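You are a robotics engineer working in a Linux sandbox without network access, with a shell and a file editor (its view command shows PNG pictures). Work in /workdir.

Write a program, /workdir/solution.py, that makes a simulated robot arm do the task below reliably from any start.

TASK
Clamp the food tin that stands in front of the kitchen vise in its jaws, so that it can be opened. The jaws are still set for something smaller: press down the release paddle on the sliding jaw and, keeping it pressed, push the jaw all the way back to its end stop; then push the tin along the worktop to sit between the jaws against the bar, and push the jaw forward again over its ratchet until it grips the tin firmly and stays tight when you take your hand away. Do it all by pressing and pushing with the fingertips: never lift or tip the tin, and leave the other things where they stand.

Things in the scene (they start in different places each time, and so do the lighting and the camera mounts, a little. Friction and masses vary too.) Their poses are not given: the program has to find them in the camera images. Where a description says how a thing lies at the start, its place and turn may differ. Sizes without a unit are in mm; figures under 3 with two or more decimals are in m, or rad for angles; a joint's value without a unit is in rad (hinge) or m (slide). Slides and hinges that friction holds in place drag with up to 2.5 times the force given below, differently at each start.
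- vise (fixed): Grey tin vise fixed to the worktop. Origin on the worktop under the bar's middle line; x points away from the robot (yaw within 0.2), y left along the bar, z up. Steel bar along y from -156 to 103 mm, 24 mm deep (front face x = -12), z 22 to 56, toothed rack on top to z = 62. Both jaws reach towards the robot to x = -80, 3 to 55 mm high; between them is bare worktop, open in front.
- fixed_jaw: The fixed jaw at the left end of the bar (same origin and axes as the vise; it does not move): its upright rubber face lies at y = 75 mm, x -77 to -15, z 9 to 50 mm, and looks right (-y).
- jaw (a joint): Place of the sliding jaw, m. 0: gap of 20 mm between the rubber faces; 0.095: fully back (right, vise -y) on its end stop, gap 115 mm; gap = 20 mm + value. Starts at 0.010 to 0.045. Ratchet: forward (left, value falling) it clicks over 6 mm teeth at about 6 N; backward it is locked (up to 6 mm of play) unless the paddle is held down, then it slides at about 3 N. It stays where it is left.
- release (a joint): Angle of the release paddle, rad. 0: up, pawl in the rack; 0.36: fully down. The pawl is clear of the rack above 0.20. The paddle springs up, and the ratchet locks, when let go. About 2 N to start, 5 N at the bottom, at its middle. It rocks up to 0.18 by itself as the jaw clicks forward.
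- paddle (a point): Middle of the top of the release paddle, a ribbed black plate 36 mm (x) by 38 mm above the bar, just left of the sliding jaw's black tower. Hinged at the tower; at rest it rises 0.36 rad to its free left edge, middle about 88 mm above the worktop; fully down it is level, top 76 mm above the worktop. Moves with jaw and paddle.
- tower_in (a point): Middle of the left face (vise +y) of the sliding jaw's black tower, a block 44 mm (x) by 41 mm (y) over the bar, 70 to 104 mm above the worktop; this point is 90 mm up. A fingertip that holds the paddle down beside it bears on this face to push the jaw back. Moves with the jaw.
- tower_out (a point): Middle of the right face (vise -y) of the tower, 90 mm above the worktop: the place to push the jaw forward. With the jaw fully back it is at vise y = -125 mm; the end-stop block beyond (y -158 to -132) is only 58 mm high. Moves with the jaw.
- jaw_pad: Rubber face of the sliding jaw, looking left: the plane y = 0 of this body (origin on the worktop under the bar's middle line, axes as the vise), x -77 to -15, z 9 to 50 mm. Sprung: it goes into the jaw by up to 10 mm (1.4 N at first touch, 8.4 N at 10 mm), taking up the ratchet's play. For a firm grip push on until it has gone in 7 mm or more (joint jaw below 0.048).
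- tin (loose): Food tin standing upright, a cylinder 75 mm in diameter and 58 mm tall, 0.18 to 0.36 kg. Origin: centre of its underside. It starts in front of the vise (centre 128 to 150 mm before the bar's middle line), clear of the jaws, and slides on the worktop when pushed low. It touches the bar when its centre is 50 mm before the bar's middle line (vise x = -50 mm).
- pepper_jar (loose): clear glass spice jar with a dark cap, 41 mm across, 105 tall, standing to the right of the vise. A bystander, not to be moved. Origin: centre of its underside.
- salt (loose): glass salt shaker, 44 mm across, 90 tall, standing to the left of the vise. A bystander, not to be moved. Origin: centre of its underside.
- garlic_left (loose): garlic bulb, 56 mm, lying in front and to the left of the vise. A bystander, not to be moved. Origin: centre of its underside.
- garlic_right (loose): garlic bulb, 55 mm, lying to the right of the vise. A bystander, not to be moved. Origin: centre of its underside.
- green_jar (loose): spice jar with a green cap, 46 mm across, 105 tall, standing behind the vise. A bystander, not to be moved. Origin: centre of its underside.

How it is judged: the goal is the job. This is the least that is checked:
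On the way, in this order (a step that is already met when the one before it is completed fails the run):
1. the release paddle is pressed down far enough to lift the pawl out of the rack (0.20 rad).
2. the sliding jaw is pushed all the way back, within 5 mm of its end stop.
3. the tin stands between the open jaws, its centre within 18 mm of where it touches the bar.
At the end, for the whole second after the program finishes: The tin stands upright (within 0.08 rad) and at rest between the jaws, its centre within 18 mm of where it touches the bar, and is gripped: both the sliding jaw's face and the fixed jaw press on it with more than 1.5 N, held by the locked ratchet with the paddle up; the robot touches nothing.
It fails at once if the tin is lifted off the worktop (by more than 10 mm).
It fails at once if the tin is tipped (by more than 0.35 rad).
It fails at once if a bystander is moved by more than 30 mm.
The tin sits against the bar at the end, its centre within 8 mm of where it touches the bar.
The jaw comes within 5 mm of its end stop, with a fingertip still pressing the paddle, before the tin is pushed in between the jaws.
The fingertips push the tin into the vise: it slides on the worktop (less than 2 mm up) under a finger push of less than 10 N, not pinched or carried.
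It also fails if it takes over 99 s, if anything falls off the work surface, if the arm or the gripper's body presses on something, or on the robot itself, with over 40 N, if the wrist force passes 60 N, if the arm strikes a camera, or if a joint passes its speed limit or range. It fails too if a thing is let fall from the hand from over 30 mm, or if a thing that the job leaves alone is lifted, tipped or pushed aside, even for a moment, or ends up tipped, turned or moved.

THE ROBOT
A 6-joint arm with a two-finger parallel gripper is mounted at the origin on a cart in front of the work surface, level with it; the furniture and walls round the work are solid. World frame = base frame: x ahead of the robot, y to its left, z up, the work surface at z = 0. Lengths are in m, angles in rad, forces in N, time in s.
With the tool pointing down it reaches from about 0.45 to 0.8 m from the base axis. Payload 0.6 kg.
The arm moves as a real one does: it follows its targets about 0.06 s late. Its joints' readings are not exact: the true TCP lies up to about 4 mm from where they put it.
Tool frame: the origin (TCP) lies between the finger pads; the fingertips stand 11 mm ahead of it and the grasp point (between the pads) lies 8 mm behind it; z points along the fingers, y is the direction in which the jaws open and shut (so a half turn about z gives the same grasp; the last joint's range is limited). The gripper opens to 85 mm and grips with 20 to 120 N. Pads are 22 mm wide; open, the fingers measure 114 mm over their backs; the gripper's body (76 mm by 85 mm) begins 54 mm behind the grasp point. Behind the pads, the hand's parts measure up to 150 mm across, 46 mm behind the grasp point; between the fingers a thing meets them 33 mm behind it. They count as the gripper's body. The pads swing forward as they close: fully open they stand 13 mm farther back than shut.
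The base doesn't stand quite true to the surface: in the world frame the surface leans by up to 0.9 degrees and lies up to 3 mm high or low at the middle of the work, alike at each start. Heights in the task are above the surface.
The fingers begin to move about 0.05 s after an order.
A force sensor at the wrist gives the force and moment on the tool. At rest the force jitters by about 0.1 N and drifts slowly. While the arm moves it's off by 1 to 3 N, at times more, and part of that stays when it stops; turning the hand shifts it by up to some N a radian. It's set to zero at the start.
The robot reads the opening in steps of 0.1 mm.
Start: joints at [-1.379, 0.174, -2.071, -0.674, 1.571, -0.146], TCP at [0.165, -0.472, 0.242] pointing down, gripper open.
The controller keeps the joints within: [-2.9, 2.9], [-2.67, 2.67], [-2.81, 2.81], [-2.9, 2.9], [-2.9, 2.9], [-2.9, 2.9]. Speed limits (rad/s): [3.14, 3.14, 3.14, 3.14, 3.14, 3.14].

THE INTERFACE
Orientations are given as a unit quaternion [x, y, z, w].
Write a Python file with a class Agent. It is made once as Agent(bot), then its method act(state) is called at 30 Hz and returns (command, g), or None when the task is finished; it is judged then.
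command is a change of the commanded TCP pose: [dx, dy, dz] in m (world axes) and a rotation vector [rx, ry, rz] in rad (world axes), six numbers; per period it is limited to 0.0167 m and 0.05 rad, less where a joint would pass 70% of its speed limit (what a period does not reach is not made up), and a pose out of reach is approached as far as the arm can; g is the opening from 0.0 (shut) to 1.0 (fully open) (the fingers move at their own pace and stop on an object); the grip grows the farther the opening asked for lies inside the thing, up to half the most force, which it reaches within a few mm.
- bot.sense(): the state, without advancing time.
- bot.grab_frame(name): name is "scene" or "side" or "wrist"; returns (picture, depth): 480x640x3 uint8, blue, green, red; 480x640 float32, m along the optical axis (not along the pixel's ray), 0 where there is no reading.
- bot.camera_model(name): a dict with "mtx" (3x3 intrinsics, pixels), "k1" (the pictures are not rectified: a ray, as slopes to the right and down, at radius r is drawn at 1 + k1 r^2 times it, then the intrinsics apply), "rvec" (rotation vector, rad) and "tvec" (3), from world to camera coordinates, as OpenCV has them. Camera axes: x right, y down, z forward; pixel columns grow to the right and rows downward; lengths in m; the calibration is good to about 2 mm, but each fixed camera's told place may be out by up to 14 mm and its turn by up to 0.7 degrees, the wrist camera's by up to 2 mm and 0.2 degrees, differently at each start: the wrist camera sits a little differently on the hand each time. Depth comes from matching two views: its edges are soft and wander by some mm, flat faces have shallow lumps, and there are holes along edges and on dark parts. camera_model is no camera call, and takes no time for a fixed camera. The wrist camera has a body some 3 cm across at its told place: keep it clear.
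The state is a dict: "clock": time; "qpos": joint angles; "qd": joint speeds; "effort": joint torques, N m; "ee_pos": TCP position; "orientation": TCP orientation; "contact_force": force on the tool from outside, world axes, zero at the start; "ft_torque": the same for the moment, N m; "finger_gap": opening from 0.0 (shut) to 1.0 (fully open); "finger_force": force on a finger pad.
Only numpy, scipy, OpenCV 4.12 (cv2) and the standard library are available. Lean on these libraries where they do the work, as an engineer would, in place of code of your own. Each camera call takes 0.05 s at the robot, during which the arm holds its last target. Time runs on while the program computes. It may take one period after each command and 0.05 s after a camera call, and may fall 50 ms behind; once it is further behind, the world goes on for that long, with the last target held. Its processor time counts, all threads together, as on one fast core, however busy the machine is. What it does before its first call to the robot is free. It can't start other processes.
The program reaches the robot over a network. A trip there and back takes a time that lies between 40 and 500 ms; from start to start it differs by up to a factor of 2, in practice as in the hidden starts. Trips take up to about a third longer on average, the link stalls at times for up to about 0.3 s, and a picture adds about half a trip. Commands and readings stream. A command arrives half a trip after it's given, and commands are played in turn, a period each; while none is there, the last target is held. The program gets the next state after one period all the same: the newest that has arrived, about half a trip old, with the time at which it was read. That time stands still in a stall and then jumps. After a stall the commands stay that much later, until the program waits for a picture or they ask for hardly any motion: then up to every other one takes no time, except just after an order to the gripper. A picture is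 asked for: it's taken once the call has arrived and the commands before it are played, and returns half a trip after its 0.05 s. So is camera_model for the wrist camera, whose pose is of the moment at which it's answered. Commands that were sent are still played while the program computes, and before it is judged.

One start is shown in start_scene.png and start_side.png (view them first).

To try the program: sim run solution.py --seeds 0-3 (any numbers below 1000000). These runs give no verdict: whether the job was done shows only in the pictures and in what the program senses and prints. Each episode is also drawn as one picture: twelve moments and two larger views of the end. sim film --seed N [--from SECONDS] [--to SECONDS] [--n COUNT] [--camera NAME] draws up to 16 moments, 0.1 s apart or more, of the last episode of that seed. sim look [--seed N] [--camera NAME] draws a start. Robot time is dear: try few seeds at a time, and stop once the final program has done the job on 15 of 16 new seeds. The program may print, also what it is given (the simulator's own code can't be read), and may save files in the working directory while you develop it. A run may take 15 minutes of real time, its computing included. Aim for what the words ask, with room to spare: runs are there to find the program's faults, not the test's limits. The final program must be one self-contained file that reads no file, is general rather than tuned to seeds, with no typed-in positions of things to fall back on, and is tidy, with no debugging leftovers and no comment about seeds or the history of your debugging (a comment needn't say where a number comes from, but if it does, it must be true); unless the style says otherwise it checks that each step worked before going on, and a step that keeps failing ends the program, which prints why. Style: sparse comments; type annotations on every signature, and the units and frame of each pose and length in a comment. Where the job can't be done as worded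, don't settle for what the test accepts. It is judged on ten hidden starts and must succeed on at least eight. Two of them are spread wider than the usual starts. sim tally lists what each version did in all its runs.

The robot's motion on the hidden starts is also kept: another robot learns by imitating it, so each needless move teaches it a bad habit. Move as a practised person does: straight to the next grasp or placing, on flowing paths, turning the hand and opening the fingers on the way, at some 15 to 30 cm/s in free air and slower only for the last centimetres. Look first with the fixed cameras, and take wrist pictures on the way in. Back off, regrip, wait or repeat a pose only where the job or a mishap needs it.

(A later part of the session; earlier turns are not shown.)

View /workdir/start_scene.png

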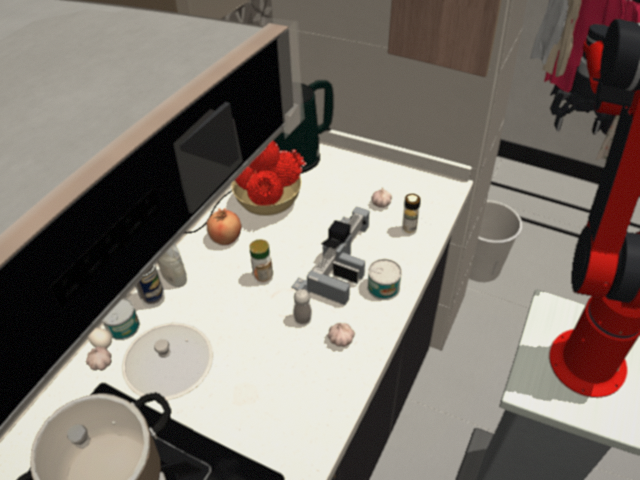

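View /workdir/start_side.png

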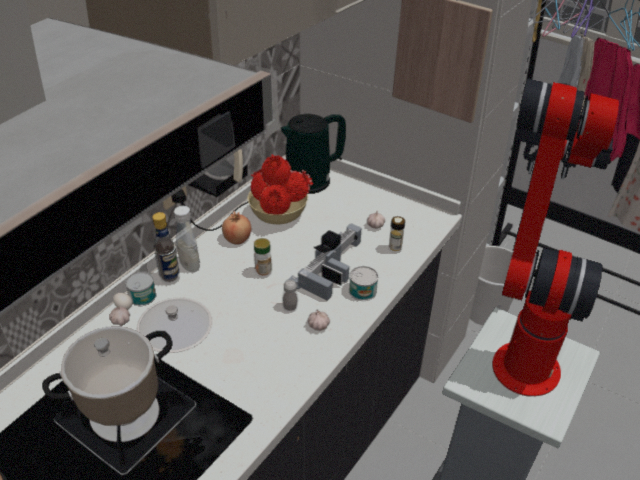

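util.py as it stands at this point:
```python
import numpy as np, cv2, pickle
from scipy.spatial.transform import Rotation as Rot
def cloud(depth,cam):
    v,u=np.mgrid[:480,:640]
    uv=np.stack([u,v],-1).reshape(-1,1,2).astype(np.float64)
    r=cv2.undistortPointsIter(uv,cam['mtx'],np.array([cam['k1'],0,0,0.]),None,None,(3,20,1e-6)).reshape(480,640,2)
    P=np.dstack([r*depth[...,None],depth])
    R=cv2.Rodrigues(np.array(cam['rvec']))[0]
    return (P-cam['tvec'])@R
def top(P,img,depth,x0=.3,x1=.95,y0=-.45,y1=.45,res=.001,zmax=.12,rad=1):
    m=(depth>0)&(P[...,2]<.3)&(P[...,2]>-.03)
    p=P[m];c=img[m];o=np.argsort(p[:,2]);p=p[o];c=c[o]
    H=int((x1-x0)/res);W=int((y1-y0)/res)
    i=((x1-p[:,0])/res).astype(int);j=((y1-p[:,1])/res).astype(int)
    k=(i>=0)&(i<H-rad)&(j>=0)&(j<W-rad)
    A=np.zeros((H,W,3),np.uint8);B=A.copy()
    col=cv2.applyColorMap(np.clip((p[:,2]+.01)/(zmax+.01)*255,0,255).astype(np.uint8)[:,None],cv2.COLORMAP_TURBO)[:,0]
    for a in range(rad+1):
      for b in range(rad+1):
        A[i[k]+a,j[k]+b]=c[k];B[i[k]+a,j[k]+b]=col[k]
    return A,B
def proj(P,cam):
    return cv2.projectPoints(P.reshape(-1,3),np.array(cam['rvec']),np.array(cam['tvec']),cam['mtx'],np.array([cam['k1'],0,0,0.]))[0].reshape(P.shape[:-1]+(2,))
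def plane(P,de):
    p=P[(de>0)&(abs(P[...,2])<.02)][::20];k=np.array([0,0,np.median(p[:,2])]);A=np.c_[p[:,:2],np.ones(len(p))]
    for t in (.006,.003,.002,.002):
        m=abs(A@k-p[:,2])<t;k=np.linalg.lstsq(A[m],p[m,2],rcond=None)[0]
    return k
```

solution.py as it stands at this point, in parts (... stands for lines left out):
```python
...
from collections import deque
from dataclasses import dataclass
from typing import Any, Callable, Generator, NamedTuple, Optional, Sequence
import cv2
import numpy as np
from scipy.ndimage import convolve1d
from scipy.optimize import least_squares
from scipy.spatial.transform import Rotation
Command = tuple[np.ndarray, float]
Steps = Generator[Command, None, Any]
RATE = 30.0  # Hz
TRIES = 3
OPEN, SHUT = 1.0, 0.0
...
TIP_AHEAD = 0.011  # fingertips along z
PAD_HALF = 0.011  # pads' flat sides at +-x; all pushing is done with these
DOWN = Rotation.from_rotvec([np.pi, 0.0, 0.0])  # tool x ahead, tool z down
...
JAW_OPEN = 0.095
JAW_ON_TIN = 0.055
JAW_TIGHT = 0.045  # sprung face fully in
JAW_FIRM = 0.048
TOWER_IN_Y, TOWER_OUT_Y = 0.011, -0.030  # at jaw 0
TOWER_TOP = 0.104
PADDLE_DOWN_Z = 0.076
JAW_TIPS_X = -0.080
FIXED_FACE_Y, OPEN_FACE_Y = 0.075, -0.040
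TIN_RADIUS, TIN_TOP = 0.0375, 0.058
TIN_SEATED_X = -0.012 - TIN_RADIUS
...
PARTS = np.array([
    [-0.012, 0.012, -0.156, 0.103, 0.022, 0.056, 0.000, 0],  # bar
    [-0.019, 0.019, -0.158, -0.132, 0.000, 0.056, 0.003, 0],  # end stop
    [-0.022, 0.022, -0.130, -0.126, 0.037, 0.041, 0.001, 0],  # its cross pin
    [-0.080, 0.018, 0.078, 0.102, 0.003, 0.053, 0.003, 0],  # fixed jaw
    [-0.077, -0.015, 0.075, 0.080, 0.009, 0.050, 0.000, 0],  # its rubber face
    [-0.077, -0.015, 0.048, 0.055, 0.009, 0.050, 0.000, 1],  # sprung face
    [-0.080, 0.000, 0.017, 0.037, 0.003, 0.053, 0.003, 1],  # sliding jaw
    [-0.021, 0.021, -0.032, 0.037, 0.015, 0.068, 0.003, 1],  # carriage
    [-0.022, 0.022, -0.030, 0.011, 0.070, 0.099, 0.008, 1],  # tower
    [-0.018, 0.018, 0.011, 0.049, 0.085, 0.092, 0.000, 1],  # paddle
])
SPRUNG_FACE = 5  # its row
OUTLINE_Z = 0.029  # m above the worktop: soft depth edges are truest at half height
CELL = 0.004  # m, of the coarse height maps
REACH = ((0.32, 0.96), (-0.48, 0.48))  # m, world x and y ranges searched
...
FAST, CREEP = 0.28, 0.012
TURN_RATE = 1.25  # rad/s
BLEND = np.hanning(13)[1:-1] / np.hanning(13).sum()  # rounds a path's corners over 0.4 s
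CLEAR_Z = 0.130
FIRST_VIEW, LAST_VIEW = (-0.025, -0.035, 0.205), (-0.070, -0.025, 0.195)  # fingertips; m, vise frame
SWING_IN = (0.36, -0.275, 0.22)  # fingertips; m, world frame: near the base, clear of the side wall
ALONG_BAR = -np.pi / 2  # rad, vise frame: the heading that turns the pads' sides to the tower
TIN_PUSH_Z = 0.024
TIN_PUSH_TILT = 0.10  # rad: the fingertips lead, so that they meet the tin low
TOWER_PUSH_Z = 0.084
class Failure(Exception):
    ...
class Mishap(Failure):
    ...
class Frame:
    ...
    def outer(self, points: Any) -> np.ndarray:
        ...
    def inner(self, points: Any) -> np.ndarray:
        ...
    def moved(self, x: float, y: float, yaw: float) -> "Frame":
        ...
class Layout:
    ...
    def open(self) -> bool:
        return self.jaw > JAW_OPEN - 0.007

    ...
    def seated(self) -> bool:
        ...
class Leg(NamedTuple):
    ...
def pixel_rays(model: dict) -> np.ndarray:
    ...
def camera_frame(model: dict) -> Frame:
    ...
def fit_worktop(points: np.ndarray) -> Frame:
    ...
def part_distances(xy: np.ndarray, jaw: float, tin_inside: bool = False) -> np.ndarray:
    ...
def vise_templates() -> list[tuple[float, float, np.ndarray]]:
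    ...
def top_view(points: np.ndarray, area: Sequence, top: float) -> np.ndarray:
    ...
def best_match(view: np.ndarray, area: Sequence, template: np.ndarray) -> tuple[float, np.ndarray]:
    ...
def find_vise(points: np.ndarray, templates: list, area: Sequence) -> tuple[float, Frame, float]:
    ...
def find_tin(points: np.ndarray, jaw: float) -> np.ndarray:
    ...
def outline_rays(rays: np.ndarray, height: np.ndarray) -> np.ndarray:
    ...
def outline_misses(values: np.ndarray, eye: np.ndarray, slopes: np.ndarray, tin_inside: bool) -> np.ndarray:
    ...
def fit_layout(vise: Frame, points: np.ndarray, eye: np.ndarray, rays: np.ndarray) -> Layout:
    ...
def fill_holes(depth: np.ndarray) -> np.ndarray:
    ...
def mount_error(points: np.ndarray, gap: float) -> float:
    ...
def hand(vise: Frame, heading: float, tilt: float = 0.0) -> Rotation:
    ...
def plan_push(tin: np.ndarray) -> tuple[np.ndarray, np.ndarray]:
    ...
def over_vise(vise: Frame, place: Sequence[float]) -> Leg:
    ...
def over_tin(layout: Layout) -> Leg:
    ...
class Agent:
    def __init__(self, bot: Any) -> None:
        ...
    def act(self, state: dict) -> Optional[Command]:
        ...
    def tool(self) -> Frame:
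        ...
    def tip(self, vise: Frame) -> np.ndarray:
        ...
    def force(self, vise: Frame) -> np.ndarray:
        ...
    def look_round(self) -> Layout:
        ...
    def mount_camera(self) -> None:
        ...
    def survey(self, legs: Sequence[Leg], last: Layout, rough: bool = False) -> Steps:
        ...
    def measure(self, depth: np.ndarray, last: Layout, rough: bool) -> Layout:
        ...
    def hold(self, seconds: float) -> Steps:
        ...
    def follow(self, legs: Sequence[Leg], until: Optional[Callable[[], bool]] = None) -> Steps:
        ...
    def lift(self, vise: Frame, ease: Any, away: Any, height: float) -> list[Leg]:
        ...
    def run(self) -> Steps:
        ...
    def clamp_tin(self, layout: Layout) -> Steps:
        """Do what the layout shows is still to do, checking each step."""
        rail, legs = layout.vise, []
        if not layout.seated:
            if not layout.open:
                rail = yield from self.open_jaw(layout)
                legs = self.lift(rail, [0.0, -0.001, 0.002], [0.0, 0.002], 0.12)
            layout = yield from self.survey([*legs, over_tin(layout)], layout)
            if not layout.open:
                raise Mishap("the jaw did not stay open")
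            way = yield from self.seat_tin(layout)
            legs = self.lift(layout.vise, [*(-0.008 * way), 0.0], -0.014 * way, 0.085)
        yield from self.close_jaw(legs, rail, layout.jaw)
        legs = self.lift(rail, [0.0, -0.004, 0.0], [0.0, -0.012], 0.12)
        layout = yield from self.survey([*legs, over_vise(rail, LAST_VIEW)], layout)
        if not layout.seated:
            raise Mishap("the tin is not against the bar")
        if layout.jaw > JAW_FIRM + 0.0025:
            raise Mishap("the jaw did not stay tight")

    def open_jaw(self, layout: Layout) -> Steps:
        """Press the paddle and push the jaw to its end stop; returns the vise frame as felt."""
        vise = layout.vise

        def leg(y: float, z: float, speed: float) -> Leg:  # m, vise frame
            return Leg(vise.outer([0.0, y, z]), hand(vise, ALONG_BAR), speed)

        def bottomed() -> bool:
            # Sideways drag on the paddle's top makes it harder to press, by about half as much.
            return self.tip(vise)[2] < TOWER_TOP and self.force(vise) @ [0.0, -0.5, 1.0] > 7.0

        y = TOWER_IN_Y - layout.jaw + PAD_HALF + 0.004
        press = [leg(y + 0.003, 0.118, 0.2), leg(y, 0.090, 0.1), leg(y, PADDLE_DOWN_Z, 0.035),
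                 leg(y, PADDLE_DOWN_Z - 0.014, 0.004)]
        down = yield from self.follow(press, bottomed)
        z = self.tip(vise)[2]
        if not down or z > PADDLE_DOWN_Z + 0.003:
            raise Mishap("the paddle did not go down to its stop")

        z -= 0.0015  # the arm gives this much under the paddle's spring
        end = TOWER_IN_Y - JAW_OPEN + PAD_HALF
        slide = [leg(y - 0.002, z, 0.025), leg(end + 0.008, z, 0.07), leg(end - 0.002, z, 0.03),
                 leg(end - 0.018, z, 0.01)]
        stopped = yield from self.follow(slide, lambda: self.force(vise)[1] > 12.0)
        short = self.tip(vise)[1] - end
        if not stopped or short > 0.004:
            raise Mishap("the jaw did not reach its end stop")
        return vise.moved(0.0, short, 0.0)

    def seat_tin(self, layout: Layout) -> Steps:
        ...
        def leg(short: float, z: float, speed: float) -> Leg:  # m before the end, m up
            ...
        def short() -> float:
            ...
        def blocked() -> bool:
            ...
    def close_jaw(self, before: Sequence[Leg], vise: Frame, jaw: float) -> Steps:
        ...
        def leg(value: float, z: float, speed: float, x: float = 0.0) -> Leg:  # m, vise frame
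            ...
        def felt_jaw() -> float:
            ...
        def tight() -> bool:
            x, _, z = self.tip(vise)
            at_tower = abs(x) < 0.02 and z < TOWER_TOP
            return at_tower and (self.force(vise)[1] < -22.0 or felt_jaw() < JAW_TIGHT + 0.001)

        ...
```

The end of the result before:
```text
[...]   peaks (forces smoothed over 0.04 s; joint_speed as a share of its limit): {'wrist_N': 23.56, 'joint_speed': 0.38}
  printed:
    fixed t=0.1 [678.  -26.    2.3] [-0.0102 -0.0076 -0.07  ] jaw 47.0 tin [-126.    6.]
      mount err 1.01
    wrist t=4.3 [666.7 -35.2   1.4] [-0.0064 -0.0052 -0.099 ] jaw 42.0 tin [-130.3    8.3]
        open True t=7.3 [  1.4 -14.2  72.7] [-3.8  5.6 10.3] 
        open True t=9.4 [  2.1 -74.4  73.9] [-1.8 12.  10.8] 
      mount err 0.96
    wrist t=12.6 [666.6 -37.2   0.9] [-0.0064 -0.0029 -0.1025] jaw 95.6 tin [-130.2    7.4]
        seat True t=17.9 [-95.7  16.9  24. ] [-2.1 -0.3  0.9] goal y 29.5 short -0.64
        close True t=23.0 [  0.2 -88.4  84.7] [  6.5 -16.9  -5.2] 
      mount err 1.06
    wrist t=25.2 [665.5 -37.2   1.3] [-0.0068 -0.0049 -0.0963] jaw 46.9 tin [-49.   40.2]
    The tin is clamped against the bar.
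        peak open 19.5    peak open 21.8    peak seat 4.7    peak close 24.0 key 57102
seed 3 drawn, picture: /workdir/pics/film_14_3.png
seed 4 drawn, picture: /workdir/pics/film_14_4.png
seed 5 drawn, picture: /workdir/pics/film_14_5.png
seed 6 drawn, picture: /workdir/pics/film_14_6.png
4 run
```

```bash
cd /workdir; cat > mar.py <<'E'
from util import *
import glob,sys
for f in sorted(glob.glob('data/r*.pkl')):
    d=pickle.load(open(f,'rb'));ev=d['ev'];L=d['log']
    def tr(i0,i1,tare,k=1):
        o,q,j,t=d['lay'][k];V=Rot.from_quat(q).inv()
        return np.array([V.apply(l[0]['ee_pos']+Rot.from_quat(l[0]['orientation']).apply([0,0,.011])-o)*1000 for l in L[i0:i1]]),np.array([V.apply(l[0]['contact_force']-tare) for l in L[i0:i1]])
    _,i,tip,tare=ev[0];p,F=tr(i-70,i,tare);P=F@[0,-.5,1];b=tip[2]*1000
    m=(p[:,2]>b+1.)&(p[:,2]<104)
    _,i2,tip2,_=ev[1];p2,F2=tr(i+20,i2,tare);m2=p2[:,1]>tip2[1]*1000+1.5
    s=[e for e in ev if e[0]=='seat'][0];p3,F3=tr(s[1]-150,s[1]+25,s[3]);m3=(p3[:,2]<50)&(p3[:,0]<-102)
    c=[e for e in ev if e[0]=='close'][0];p4,F4=tr(c[1]-70,c[1]+25,c[3]);m4=p4[:,1]<p4[p4[:,2]<90,1].max()-2.5
    cl=np.diff([l[0]['clock'] for l in L[:]])
    print(f[6:-4],'bottom %.1f P before %.1f | slide Fy %.1f above bottom %.1f..%.1f end %.1f | tin slide %.1f peak %.1f | close Fy %.1f hard %.1f | stale %d'%(b,P[m].max(),F2[m2,1].max(),p2[m2,2].min()-b,p2[:,2].max()-b,tip2[1]*1000,np.linalg.norm(F3[m3],axis=1).max(),np.linalg.norm(F3,axis=1).max(),-F4[m4,1].min(),p4[p4[:,2]<90,1].max(),(cl==0).sum()))
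E
python3 mar.py
```

View /workdir/pics/film_14_4.png

```text
51904 bottom 73.0 P before 3.8 | slide Fy 7.5 above bottom 0.1..1.8 end -74.1 | tin slide 3.0 peak 8.3 | close Fy 16.4 hard -87.0 | stale 16
52601 bottom 76.1 P before 3.8 | slide Fy 6.7 above bottom 2.1..2.7 end -74.1 | tin slide 2.5 peak 7.3 | close Fy 17.3 hard -87.1 | stale 11
53655 bottom 74.3 P before 4.4 | slide Fy 3.9 above bottom -0.1..0.6 end -68.0 | tin slide 2.3 peak 5.1 | close Fy 15.1 hard -87.2 | stale 2
54140 bottom 76.4 P before 3.4 | slide Fy 10.3 above bottom -0.0..1.1 end -73.9 | tin slide 2.5 peak 7.1 | close Fy 13.8 hard -87.0 | stale 4
56446 bottom 75.1 P before 3.8 | slide Fy 6.6 above bottom 0.1..0.4 end -67.4 | tin slide 2.0 peak 3.4 | close Fy 16.1 hard -86.9 | stale 3
56757 bottom 74.1 P before 6.4 | slide Fy 6.8 above bottom 0.9..2.5 end -74.0 | tin slide 2.1 peak 6.7 | close Fy 17.4 hard -86.9 | stale 0
57102 bottom 72.7 P before 3.6 | slide Fy 11.3 above bottom 0.0..1.1 end -74.4 | tin slide 2.6 peak 4.7 | close Fy 16.1 hard -87.4 | stale 13
```

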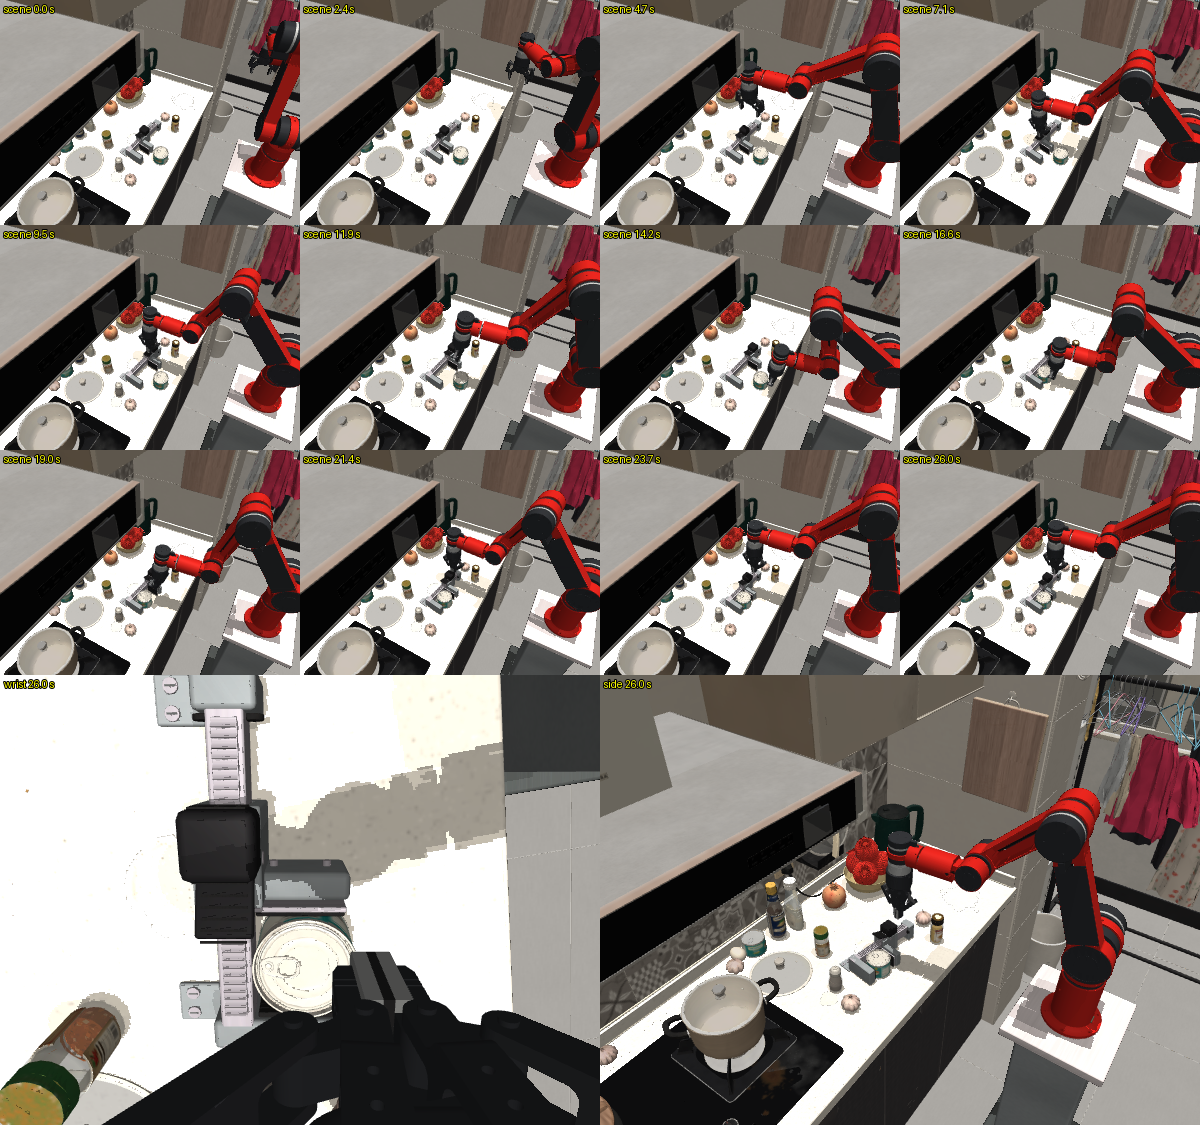

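```bash
cd /workdir; python3 - <<'E'
s=open('solution.py').read()
def rep(a,b):
    global s
    assert a in s,a
    s=s.replace(a,b)
rep("rail, legs = layout.vise, []","vise, legs = layout.vise, []")
rep("rail = yield from self.open_jaw(layout)","yield from self.open_jaw(layout)")
s=s.replace("(rail,","(vise,").replace("legs, rail,","legs, vise,")
rep("Press the paddle and push the jaw to its end stop; returns the vise frame as felt.","Press the paddle right down and, keeping it there, push the jaw to its end stop.")
rep("""            return self.tip(vise)[2] < TOWER_TOP and self.force(vise) @ [0.0, -0.5, 1.0] > 7.0
""","""            low = self.tip(vise)[2] < PADDLE_DOWN_Z + 0.003
            return self.force(vise) @ [0.0, -0.5, 1.0] > (7.0 if low else 13.0)
""")
rep("z > PADDLE_DOWN_Z + 0.003:","z > PADDLE_DOWN_Z + 0.005:")
rep("""        short = self.tip(vise)[1] - end
        if not stopped or short > 0.004:
            raise Mishap("the jaw did not reach its end stop")
        return vise.moved(0.0, short, 0.0)
""","""        # Friction on the paddle can carry the jaw along up to 1 cm ahead of the fingertips.
        if not stopped or self.tip(vise)[1] > end + 0.011:
            raise Mishap("the jaw did not reach its end stop")
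""")
rep('"the jaw did not stay open"','"the jaw is not at its end stop"')
rep("self.jaw > JAW_OPEN - 0.007","self.jaw > JAW_OPEN - 0.004")
rep("felt_jaw() < JAW_TIGHT + 0.001","felt_jaw() < JAW_TIGHT + 0.002")
open('solution.py','w').write(s)
E
cat solution.py; awk 'length>110' solution.py | wc -l
```

```text
"""Clamp the food tin in the kitchen vise by pressing and pushing with the shut fingertips.

Lengths are in m, angles in rad, forces in N, times in s. Frames: world (robot base); tool (at
the TCP); vise (on the worktop under the bar's middle line, x away from the robot, y left, z up).
"""
from collections import deque
from dataclasses import dataclass
from typing import Any, Callable, Generator, NamedTuple, Optional, Sequence

import cv2
import numpy as np
from scipy.ndimage import convolve1d
from scipy.optimize import least_squares
from scipy.spatial.transform import Rotation

Command = tuple[np.ndarray, float]
Steps = Generator[Command, None, Any]

RATE = 30.0  # Hz
TRIES = 3
OPEN, SHUT = 1.0, 0.0

# Hand; m, tool frame.
TIP_AHEAD = 0.011  # fingertips along z
PAD_HALF = 0.011  # pads' flat sides at +-x; all pushing is done with these
DOWN = Rotation.from_rotvec([np.pi, 0.0, 0.0])  # tool x ahead, tool z down

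# Vise and tin; m, vise frame. "Jaw" is the slide's value, 0 to JAW_OPEN.
JAW_OPEN = 0.095
JAW_ON_TIN = 0.055
JAW_TIGHT = 0.045  # sprung face fully in
JAW_FIRM = 0.048
TOWER_IN_Y, TOWER_OUT_Y = 0.011, -0.030  # at jaw 0
TOWER_TOP = 0.104
PADDLE_DOWN_Z = 0.076
JAW_TIPS_X = -0.080
FIXED_FACE_Y, OPEN_FACE_Y = 0.075, -0.040
TIN_RADIUS, TIN_TOP = 0.0375, 0.058
TIN_SEATED_X = -0.012 - TIN_RADIUS

# Outline model; m, vise frame at jaw 0. Columns: x from, x to, y from, y to, z from, z to,
# corner radius, 1 if the part slides with the jaw.
PARTS = np.array([
    [-0.012, 0.012, -0.156, 0.103, 0.022, 0.056, 0.000, 0],  # bar
    [-0.019, 0.019, -0.158, -0.132, 0.000, 0.056, 0.003, 0],  # end stop
    [-0.022, 0.022, -0.130, -0.126, 0.037, 0.041, 0.001, 0],  # its cross pin
    [-0.080, 0.018, 0.078, 0.102, 0.003, 0.053, 0.003, 0],  # fixed jaw
    [-0.077, -0.015, 0.075, 0.080, 0.009, 0.050, 0.000, 0],  # its rubber face
    [-0.077, -0.015, 0.048, 0.055, 0.009, 0.050, 0.000, 1],  # sprung face
    [-0.080, 0.000, 0.017, 0.037, 0.003, 0.053, 0.003, 1],  # sliding jaw
    [-0.021, 0.021, -0.032, 0.037, 0.015, 0.068, 0.003, 1],  # carriage
    [-0.022, 0.022, -0.030, 0.011, 0.070, 0.099, 0.008, 1],  # tower
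    [-0.018, 0.018, 0.011, 0.049, 0.085, 0.092, 0.000, 1],  # paddle
])
SPRUNG_FACE = 5  # its row
OUTLINE_Z = 0.029  # m above the worktop: soft depth edges are truest at half height
CELL = 0.004  # m, of the coarse height maps
REACH = ((0.32, 0.96), (-0.48, 0.48))  # m, world x and y ranges searched

# Motion; speeds in m/s, heights in m above the worktop.
FAST, CREEP = 0.28, 0.012
TURN_RATE = 1.25  # rad/s
BLEND = np.hanning(13)[1:-1] / np.hanning(13).sum()  # rounds a path's corners over 0.4 s
CLEAR_Z = 0.130
FIRST_VIEW, LAST_VIEW = (-0.025, -0.035, 0.205), (-0.070, -0.025, 0.195)  # fingertips; m, vise frame
SWING_IN = (0.36, -0.275, 0.22)  # fingertips; m, world frame: near the base, clear of the side wall
ALONG_BAR = -np.pi / 2  # rad, vise frame: the heading that turns the pads' sides to the tower
TIN_PUSH_Z = 0.024
TIN_PUSH_TILT = 0.10  # rad: the fingertips lead, so that they meet the tin low
TOWER_PUSH_Z = 0.084


class Failure(Exception):
    """The job cannot go on; the text says why."""


class Mishap(Failure):
    """A step did not work and may be tried again; the text says why."""


@dataclass
class Frame:
    """A pose in its parent frame (the world unless said otherwise); origin in m."""
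    rot: Rotation
    origin: np.ndarray

    def outer(self, points: Any) -> np.ndarray:
        return np.asarray(points) @ self.rot.as_matrix().T + self.origin

    def inner(self, points: Any) -> np.ndarray:
        return (np.asarray(points) - self.origin) @ self.rot.as_matrix()

    def moved(self, x: float, y: float, yaw: float) -> "Frame":
        """Shifted (m) and turned (rad) in its own xy plane."""
        return Frame(self.rot * Rotation.from_rotvec([0.0, 0.0, yaw]), self.outer([x, y, 0.0]))


@dataclass
class Layout:
    vise: Frame  # in the world
    jaw: float  # m
    tin: np.ndarray  # centre (x, y); m, vise frame

    @property
    def open(self) -> bool:
        return self.jaw > JAW_OPEN - 0.004

    @property
    def seated(self) -> bool:
        return self.tin[0] > TIN_SEATED_X - 0.005


class Leg(NamedTuple):
    tip: np.ndarray  # where the fingertips go; m, world frame
    rot: Rotation  # tool orientation there, world frame
    speed: float  # m/s


def pixel_rays(model: dict) -> np.ndarray:
    """Each pixel's ray in the camera frame, scaled to z = 1."""
    pixels = np.mgrid[:480, :640][::-1].reshape(2, -1).T.astype(np.float32)
    slopes = cv2.undistortPoints(pixels[:, None], model["mtx"], np.array([model["k1"], 0, 0, 0]))
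    return np.dstack([slopes.reshape(480, 640, 2), np.ones((480, 640), np.float32)])


def camera_frame(model: dict) -> Frame:
    rot = Rotation.from_rotvec(np.ravel(model["rvec"])).inv()
    return Frame(rot, -rot.apply(np.ravel(model["tvec"])))


def fit_worktop(points: np.ndarray) -> Frame:
    """The worktop's plane, near the world's origin, from points (m, world frame)."""
    near = points[(np.abs(points[:, 2]) < 0.04) & (points[:, 0] > REACH[0][0])][::10]
    if len(near) < 200:
        raise Failure("the worktop is not in view")
    terms = np.c_[near[:, :2], np.ones(len(near))]
    plane = np.array([0.0, 0.0, np.median(near[:, 2])])
    for band in (0.012, 0.006, 0.003, 0.002):
        on = np.abs(terms @ plane - near[:, 2]) < band
        plane = np.linalg.lstsq(terms[on], near[on, 2], rcond=None)[0]
    return Frame(Rotation.from_rotvec([plane[1], -plane[0], 0.0]), np.array([0.0, 0.0, plane[2]]))


def part_distances(xy: np.ndarray, jaw: float, tin_inside: bool = False) -> np.ndarray:
    """Signed distances (m) of points xy[..., part, :] (vise frame) from the parts' footprints."""
    low, high, radius = PARTS[:, [0, 2]], PARTS[:, [1, 3]], PARTS[:, 6]
    slides = PARTS[:, 7] * jaw
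    if tin_inside:
        slides[SPRUNG_FACE] = max(jaw, JAW_ON_TIN)
    centre = (low + high) / 2 - np.outer(slides, [0.0, 1.0])
    out = np.abs(xy - centre) - (high - low) / 2 + radius[:, None]
    dx, dy = out[..., 0], out[..., 1]
    outside = np.sqrt(np.maximum(dx, 0) ** 2 + np.maximum(dy, 0) ** 2)
    return outside + np.minimum(np.maximum(dx, dy), 0) - radius


def vise_templates() -> list[tuple[float, float, np.ndarray]]:
    """(yaw, jaw, top view centred on the vise: 1 on it, -0.6 on the worktop round it)."""
    grid = np.mgrid[-32:33, -48:49].transpose(1, 2, 0) * CELL
    templates = []
    for yaw in np.linspace(-0.35, 0.35, 11):
        xy = grid @ Rotation.from_rotvec([0.0, 0.0, yaw]).as_matrix()[:2, :2]
        for jaw in (0.008, 0.021, 0.034, 0.047):
            away = part_distances(xy[:, :, None], jaw).min(axis=2)
            view = (away < 0.001) - 0.6 * ((away > 0.003) & (away < 0.016))
            templates.append((yaw, jaw, view.astype(np.float32)))
    return templates


def top_view(points: np.ndarray, area: Sequence, top: float) -> np.ndarray:
    """Cells of an (x, y) area (m): 1 where a thing no taller than top is, -1 if not, 0 unseen."""
    points = points[np.abs(points[:, 2] - 0.06) < 0.09]
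    shape = [round((high - low) / CELL) for low, high in area]
    cells = np.floor((points[:, :2] - [area[0][0], area[1][0]]) / CELL).astype(int)
    keep = ((cells >= 0) & (cells < shape)).all(axis=1)
    index = np.ravel_multi_index(cells[keep].T, shape)
    votes = np.where((points[keep, 2] > OUTLINE_Z) & (points[keep, 2] < top), 1.0, -1.0)
    return np.sign(np.bincount(index, votes, shape[0] * shape[1])).reshape(shape).astype(np.float32)


def best_match(view: np.ndarray, area: Sequence, template: np.ndarray) -> tuple[float, np.ndarray]:
    """Score (1 is perfect) and centre (m, the area's frame) of the template's best place."""
    scores = cv2.filter2D(view, -1, template, borderType=cv2.BORDER_CONSTANT)
    cell = np.array(np.unravel_index(scores.argmax(), scores.shape))
    return scores.max() / np.abs(template).sum(), (cell + 0.5) * CELL + [area[0][0], area[1][0]]


def find_vise(points: np.ndarray, templates: list, area: Sequence) -> tuple[float, Frame, float]:
    """Score, rough vise frame and rough jaw value (m) from points (m, world frame)."""
    worktop = fit_worktop(points)
    view = top_view(worktop.inner(points), area, TOWER_TOP + 0.012)
    matches = [(*best_match(view, area, image), yaw, jaw) for yaw, jaw, image in templates]
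    score, centre, yaw, jaw = max(matches, key=lambda match: match[0])
    return score, worktop.moved(centre[0], centre[1], yaw), jaw


def find_tin(points: np.ndarray, jaw: float) -> np.ndarray:
    """Rough centre of the tin from points and the jaw's value; m, vise frame."""
    area = ((-0.26, 0.0), (-0.12, 0.16))
    x, y, z = points.T
    in_jaw = (y > FIXED_FACE_Y) | (y < OPEN_FACE_Y + JAW_OPEN - jaw - 0.006)
    on_vise = (x > TIN_SEATED_X + TIN_RADIUS) | ((x > JAW_TIPS_X) & in_jaw)
    view = top_view(np.c_[x, y, np.where(on_vise, 0.0, z)], area, TIN_TOP + 0.01)
    radii = np.hypot(*np.mgrid[-12:13, -12:13]) * CELL
    disc = (radii < TIN_RADIUS) - 0.7 * ((radii > TIN_RADIUS + 0.002) & (radii < TIN_RADIUS + 0.011))
    score, centre = best_match(view, area, disc.astype(np.float32))
    if score < 0.3:
        raise Failure("no tin is to be seen at the vise")
    return centre


def outline_rays(rays: np.ndarray, height: np.ndarray) -> np.ndarray:
    """The rays along which the height picture (m, NaN where unknown) crosses OUTLINE_Z."""
    found = []
    for a, b in ((np.s_[:-1], np.s_[1:]), (np.s_[:, :-1], np.s_[:, 1:])):
        here, there = height[a] - OUTLINE_Z, height[b] - OUTLINE_Z
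        cross = here * there < 0
        share = (here[cross] / (here[cross] - there[cross]))[:, None]
        found.append(rays[a][cross] * (1 - share) + rays[b][cross] * share)
    return np.vstack(found)


def outline_misses(values: np.ndarray, eye: np.ndarray, slopes: np.ndarray, tin_inside: bool) -> np.ndarray:
    """By how much (m) rays from the eye (m, rough vise frame) miss the model's outline.

    values: the vise's x, y (m) and yaw (rad) in the rough frame, jaw (m), tin x, y (m, vise frame).
    """
    x, y, yaw, jaw, *tin = values
    turn = np.array([[np.cos(yaw), -np.sin(yaw)], [np.sin(yaw), np.cos(yaw)]])
    start, along = (eye[:2] - [x, y]) @ turn, slopes @ turn
    part_z = np.array([np.maximum(PARTS[:, 4], OUTLINE_Z), PARTS[:, 5]])
    on_parts = start + along[:, None, None] * (part_z - eye[2])[..., None]
    on_tin = start + along[:, None] * (np.linspace(OUTLINE_Z, TIN_TOP, 5) - eye[2])[:, None]
    return np.minimum(part_distances(on_parts, jaw, tin_inside).min(axis=(1, 2)),
                      np.linalg.norm(on_tin - tin, axis=2).min(axis=1) - TIN_RADIUS)


def fit_layout(vise: Frame, points: np.ndarray, eye: np.ndarray, rays: np.ndarray) -> Layout:
    """Refine a rough vise frame from points and outline rays from the eye, all in it (m)."""
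    slopes = rays[:, :2] / rays[:, 2:]
    few = slopes[::max(1, len(slopes) // 400)]
    trials = (np.r_[0.0, 0.0, 0.0, jaw, -1.0, 0.0] for jaw in np.linspace(0.0, JAW_OPEN, 25))
    values = min(trials, key=lambda v: np.abs(outline_misses(v, eye, few, False)).clip(0, 0.006).sum())
    values[4:] = find_tin(points, values[3])
    tin_inside = values[4] > JAW_TIPS_X
    play = np.array([0.015, 0.02, 0.1, 0.02, 0.015, 0.015])
    bounds = (values - play, values + play)
    for gate, scale, count in ((0.012, 0.003, 300), (0.004, 0.001, 800)):
        near = slopes[np.abs(outline_misses(values, eye, slopes, tin_inside)) < gate]
        if len(near) < 300:
            raise Failure("the vise's outline is not where it should be")
        near = near[::max(1, len(near) // count)]
        values = least_squares(outline_misses, values, args=(eye, near, tin_inside), bounds=bounds,
                               x_scale=play, loss="soft_l1", f_scale=scale, ftol=1e-3, gtol=None,
                               max_nfev=12).x
    return Layout(vise.moved(*values[:3]), values[3], values[4:])


def fill_holes(depth: np.ndarray) -> np.ndarray:
    known = cv2.blur((depth > 0).astype(np.float32), (5, 5))
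    mean = cv2.blur(depth, (5, 5)) / np.maximum(known, 1e-3)
    return np.where(depth > 0, depth, mean * (known > 0.3))


def mount_error(points: np.ndarray, gap: float) -> float:
    """How far along tool x the camera misplaces the pads' sides; all in m, tool frame."""
    x, y, z = points.T
    side = x[(np.abs(x - PAD_HALF) < 0.004) & (np.abs(np.abs(y) - gap / 2 - 0.004) < 0.002)
             & (np.abs(z + 0.016) < 0.007)]
    return float(np.median(side)) - PAD_HALF if len(side) > 100 else 0.0


def hand(vise: Frame, heading: float, tilt: float = 0.0) -> Rotation:
    """Tool orientation (world): x at the heading in the vise frame, tips tilted that way; rad."""
    return vise.rot * Rotation.from_euler("ZY", [heading, -tilt]) * DOWN


def plan_push(tin: np.ndarray) -> tuple[np.ndarray, np.ndarray]:
    """Where to seat the tin (m) and the unit direction to there; vise frame.

    The place is as near the fixed jaw as leaves the tin a clear straight way past both jaws.
    """
    ys = np.linspace(FIXED_FACE_Y - TIN_RADIUS, OPEN_FACE_Y + TIN_RADIUS, 41)
    goals = np.c_[np.full_like(ys, TIN_SEATED_X), ys]
    ways = tin + (goals - tin) * np.linspace(0, 1, 40)[:, None, None]
    ahead = np.maximum(JAW_TIPS_X - ways[..., 0], 0)
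    beside = np.minimum(FIXED_FACE_Y - ways[..., 1], ways[..., 1] - OPEN_FACE_Y)
    room = np.hypot(ahead, beside).min(axis=0) - TIN_RADIUS
    if room.max() < -0.004:
        raise Failure("the tin has no straight way in between the jaws")
    goal = goals[np.argmax(room > min(0.007, room.max() - 0.0005))]
    return goal, (goal - tin) / np.linalg.norm(goal - tin)


def over_vise(vise: Frame, place: Sequence[float]) -> Leg:
    """To a view from the fingertips' place (m, vise frame)."""
    return Leg(vise.outer(place), hand(vise, ALONG_BAR), FAST)


def over_tin(layout: Layout) -> Leg:
    """To a view of the tin and the bar, with the hand already turned for the push."""
    goal, way = plan_push(layout.tin)
    rot = hand(layout.vise, np.arctan2(way[1], way[0]), TIN_PUSH_TILT)
    return Leg(layout.vise.outer([*(goal - 0.068 * way), 0.17]), rot, FAST)


class Agent:
    def __init__(self, bot: Any) -> None:
        self.templates = vise_templates()
        self.bot = bot
        self.state = bot.sense()
        self.target = self.tool()  # commanded TCP pose; m, world frame
        self.grip = OPEN
        self.tare = np.zeros(3)  # N, world axes
        self.stale = 0  # periods since a new state came
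        self.steps = self.run()

    def act(self, state: dict) -> Optional[Command]:
        self.stale = self.stale + 1 if state["clock"] == self.state["clock"] else 0
        self.state = state
        try:
            return next(self.steps, None)
        except Failure as why:
            print(f"Stopped: {why}.")
            return None

    # Sensing

    def tool(self) -> Frame:
        return Frame(Rotation.from_quat(self.state["orientation"]), np.array(self.state["ee_pos"]))

    def tip(self, vise: Frame) -> np.ndarray:
        """Measured fingertip position; m, vise frame."""
        return vise.inner(self.tool().outer([0.0, 0.0, TIP_AHEAD]))

    def force(self, vise: Frame) -> np.ndarray:
        """Force on the hand; N, vise axes."""
        return vise.rot.apply(self.state["contact_force"] - self.tare, inverse=True)

    def look_round(self) -> Layout:
        for name in ("scene", "side"):
            _, depth = self.bot.grab_frame(name)
            model = self.bot.camera_model(name)
            points = camera_frame(model).outer((pixel_rays(model) * depth[..., None])[depth > 0])
            score, vise, jaw = find_vise(points, self.templates, REACH)
            if score > 0.3:
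                return Layout(vise, jaw, find_tin(vise.inner(points), jaw))
        raise Failure("the fixed cameras show no vise")

    def mount_camera(self) -> None:
        """Learn the wrist camera's pose in the tool frame while the arm stands still."""
        model = self.bot.camera_model("wrist")
        self.state = self.bot.sense()
        camera, tool = camera_frame(model), self.tool()
        self.mount = Frame(tool.rot.inv() * camera.rot, tool.inner(camera.origin))
        self.rays = pixel_rays(model) @ self.mount.rot.as_matrix().T  # tool axes

    def survey(self, legs: Sequence[Leg], last: Layout, rough: bool = False) -> Steps:
        """Go along the legs and measure the layout there; rough: last may be some cm out."""
        *before, view = legs
        back = (before[-1].tip if before else self.target.origin) - view.tip
        near = view.tip + 0.012 * back / np.linalg.norm(back)
        yield from self.follow([*before, view._replace(tip=near), view._replace(speed=0.05)])
        yield from self.hold(0.15)
        _, depth = self.bot.grab_frame("wrist")
        self.state = self.bot.sense()
        layout = self.measure(fill_holes(depth), last, rough)
        self.state = self.bot.sense()
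        self.target = self.tool()
        self.tare = np.array(self.state["contact_force"])
        return layout

    def measure(self, depth: np.ndarray, last: Layout, rough: bool) -> Layout:
        """The layout in a wrist depth picture (m) taken from the present pose."""
        tool = self.tool()
        seen = self.mount.origin + self.rays * depth[..., None]
        own = (depth > 0) & (seen[..., 2] < TIP_AHEAD + 0.015)
        shift = [mount_error(seen[own], 0.085 * self.state["finger_gap"]), 0.0, 0.0]
        good = (depth > 0) & (cv2.dilate(own.astype(np.uint8), np.ones((15, 15), np.uint8)) == 0)
        world = tool.outer(seen - shift)
        points = world[::2, ::2][good[::2, ::2]]
        if rough:
            area = [(middle - 0.2, middle + 0.2) for middle in last.vise.origin[:2]]
            score, vise, _ = find_vise(points, self.templates, area)
            if score < 0.3:
                raise Failure("the wrist camera shows no vise")
        else:
            worktop = fit_worktop(points)
            yaw = (worktop.rot.inv() * last.vise.rot).as_rotvec()[2]
            vise = worktop.moved(*worktop.inner(last.vise.origin)[:2], yaw)
        height = np.where(good, vise.inner(world)[..., 2], np.nan)
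        rays = (vise.rot.inv() * tool.rot).apply(outline_rays(self.rays, height))
        eye = vise.inner(tool.outer(self.mount.origin - shift))
        return fit_layout(vise, vise.inner(points), eye, rays)

    # Moving

    def hold(self, seconds: float) -> Steps:
        for _ in range(round(seconds * RATE)):
            yield np.zeros(6), self.grip

    def follow(self, legs: Sequence[Leg], until: Optional[Callable[[], bool]] = None) -> Steps:
        """Lead the fingertips along the legs in one flowing move; True if `until` ended it."""
        start = self.target
        knots = np.array([np.r_[start.outer([0.0, 0.0, TIP_AHEAD]), np.zeros(3)]]
                         + [np.r_[leg.tip, (leg.rot * start.rot.inv()).as_rotvec()] for leg in legs])
        spans = np.linalg.norm(np.diff(knots, axis=0).reshape(-1, 2, 3), axis=2)
        spans /= [[leg.speed, TURN_RATE] for leg in legs]
        times = np.r_[0.0, np.cumsum(spans.max(axis=1) + 1e-6)]
        margin = len(BLEND) // 2
        ticks = np.arange(1 - margin, np.ceil(times[-1] * RATE) + margin + 1) / RATE
        path = convolve1d(np.array([np.interp(ticks, times, k) for k in knots.T]), BLEND, mode="nearest")
        for pose in path.T:
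            rot = Rotation.from_rotvec(pose[3:]) * start.rot
            goal = Frame(rot, pose[:3] - rot.apply([0.0, 0.0, TIP_AHEAD]))
            step = np.r_[goal.origin - self.target.origin, (rot * self.target.rot.inv()).as_rotvec()]
            if until is not None:
                # Feeling for a contact needs fresh readings: wait out a stall of the link.
                while 2 <= self.stale < RATE and np.linalg.norm(step[:3]) * RATE < CREEP:
                    yield from self.hold(1 / RATE)
                if until():
                    return True
            self.target = goal
            yield step, self.grip
        return False

    def lift(self, vise: Frame, ease: Any, away: Any, height: float) -> list[Leg]:
        """Legs that take the load off a contact and rise to the height.

        ease and away: the two legs' offsets from the measured fingertips; all in m, vise frame.
        """
        tip, rot = self.tip(vise), self.target.rot
        top = [*(tip[:2] + away), max(tip[2], height)]
        return [Leg(vise.outer(tip + ease), rot, 0.045), Leg(vise.outer(top), rot, 0.2)]

    # The job

    def run(self) -> Steps:
        self.mount_camera()
        layout = self.look_round()
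        view = over_vise(layout.vise, FIRST_VIEW)
        layout = yield from self.survey([view._replace(tip=np.array(SWING_IN)), view], layout, rough=True)
        self.grip = SHUT
        for _ in range(TRIES):
            try:
                yield from self.clamp_tin(layout)
                print("The tin is clamped against the bar.")
                return
            except Mishap as mishap:
                why = str(mishap)
            print(f"Mishap: {why}.")
            push = self.force(layout.vise)
            ease = 0.008 * push / max(np.linalg.norm(push), 4.0)
            legs = [*self.lift(layout.vise, ease, ease[:2], CLEAR_Z), over_vise(layout.vise, LAST_VIEW)]
            layout = yield from self.survey(legs, layout)
        raise Failure(f"{why}, after {TRIES} tries")

    def clamp_tin(self, layout: Layout) -> Steps:
        """Do what the layout shows is still to do, checking each step."""
        vise, legs = layout.vise, []
        if not layout.seated:
            if not layout.open:
                yield from self.open_jaw(layout)
                legs = self.lift(vise, [0.0, -0.001, 0.002], [0.0, 0.002], 0.12)
            layout = yield from self.survey([*legs, over_tin(layout)], layout)
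            if not layout.open:
                raise Mishap("the jaw is not at its end stop")
            way = yield from self.seat_tin(layout)
            legs = self.lift(layout.vise, [*(-0.008 * way), 0.0], -0.014 * way, 0.085)
        yield from self.close_jaw(legs, vise, layout.jaw)
        legs = self.lift(vise, [0.0, -0.004, 0.0], [0.0, -0.012], 0.12)
        layout = yield from self.survey([*legs, over_vise(vise, LAST_VIEW)], layout)
        if not layout.seated:
            raise Mishap("the tin is not against the bar")
        if layout.jaw > JAW_FIRM + 0.0025:
            raise Mishap("the jaw did not stay tight")

    def open_jaw(self, layout: Layout) -> Steps:
        """Press the paddle right down and, keeping it there, push the jaw to its end stop."""
        vise = layout.vise

        def leg(y: float, z: float, speed: float) -> Leg:  # m, vise frame
            return Leg(vise.outer([0.0, y, z]), hand(vise, ALONG_BAR), speed)

        def bottomed() -> bool:
            # Sideways drag on the paddle's top makes it harder to press, by about half as much.
            low = self.tip(vise)[2] < PADDLE_DOWN_Z + 0.003
            return self.force(vise) @ [0.0, -0.5, 1.0] > (7.0 if low else 13.0)

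        y = TOWER_IN_Y - layout.jaw + PAD_HALF + 0.004
        press = [leg(y + 0.003, 0.118, 0.2), leg(y, 0.090, 0.1), leg(y, PADDLE_DOWN_Z, 0.035),
                 leg(y, PADDLE_DOWN_Z - 0.014, 0.004)]
        down = yield from self.follow(press, bottomed)
        z = self.tip(vise)[2]
        if not down or z > PADDLE_DOWN_Z + 0.005:
            raise Mishap("the paddle did not go down to its stop")

        z -= 0.0015  # the arm gives this much under the paddle's spring
        end = TOWER_IN_Y - JAW_OPEN + PAD_HALF
        slide = [leg(y - 0.002, z, 0.025), leg(end + 0.008, z, 0.07), leg(end - 0.002, z, 0.03),
                 leg(end - 0.018, z, 0.01)]
        stopped = yield from self.follow(slide, lambda: self.force(vise)[1] > 12.0)
        # Friction on the paddle can carry the jaw along up to 1 cm ahead of the fingertips.
        if not stopped or self.tip(vise)[1] > end + 0.011:
            raise Mishap("the jaw did not reach its end stop")

    def seat_tin(self, layout: Layout) -> Steps:
        """Push the tin straight in until it is felt to touch the bar; returns the direction."""
        vise = layout.vise
        goal, way = plan_push(layout.tin)
        rot = hand(vise, np.arctan2(way[1], way[0]), TIN_PUSH_TILT)
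        end = goal - (TIN_RADIUS + PAD_HALF) * way  # fingertips when seated; m, vise frame
        length = np.linalg.norm(goal - layout.tin)
        drag: deque[float] = deque(maxlen=20)  # N, the latest readings

        def leg(short: float, z: float, speed: float) -> Leg:  # m before the end, m up
            return Leg(vise.outer([*(end - short * way), z]), rot, speed)

        def short() -> float:
            return float((end - self.tip(vise)[:2]) @ way)

        def blocked() -> bool:
            if self.tip(vise)[2] > TIN_TOP:
                return False
            push = -self.force(vise)[:2] @ way
            drag.append(push)
            return push > (np.median(drag) + 1.0 if short() < 0.0015 else 7.0)

        # The arm is stiff this way and news of the touch comes late, hence the last creep.
        z = TIN_PUSH_Z
        legs = [leg(length + 0.014, 0.085, 0.22), leg(length + 0.012, z, 0.14), leg(length - 0.003, z, 0.035),
                leg(0.010, z, 0.065), leg(0.003, z, 0.025), leg(0.0007, z, 0.007), leg(-0.005, z, 0.0008)]
        touched = yield from self.follow(legs, blocked)
        if not touched or short() > 0.004:
            raise Mishap("the tin did not reach the bar")
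        return way

    def close_jaw(self, before: Sequence[Leg], vise: Frame, jaw: float) -> Steps:
        """After the legs before, push the jaw on from its value (m) until the sprung face is in."""

        def leg(value: float, z: float, speed: float, x: float = 0.0) -> Leg:  # m, vise frame
            return Leg(vise.outer([x, TOWER_OUT_Y - PAD_HALF - value, z]), hand(vise, ALONG_BAR), speed)

        def felt_jaw() -> float:
            return TOWER_OUT_Y - PAD_HALF - self.tip(vise)[1]

        def tight() -> bool:
            x, _, z = self.tip(vise)
            at_tower = abs(x) < 0.02 and z < TOWER_TOP
            return at_tower and (self.force(vise)[1] < -22.0 or felt_jaw() < JAW_TIGHT + 0.002)

        z = TOWER_PUSH_Z
        legs = [*before, leg(jaw + 0.014, CLEAR_Z, FAST, -0.008), leg(jaw + 0.010, z, 0.12),
                leg(min(jaw, 0.055), z, 0.05), leg(JAW_TIGHT - 0.003, z, 0.03), leg(JAW_TIGHT - 0.02, z, 0.01)]
        yield from self.follow(legs, tight)
        if felt_jaw() > JAW_FIRM:
            raise Mishap("the jaw did not close far enough")
1
```

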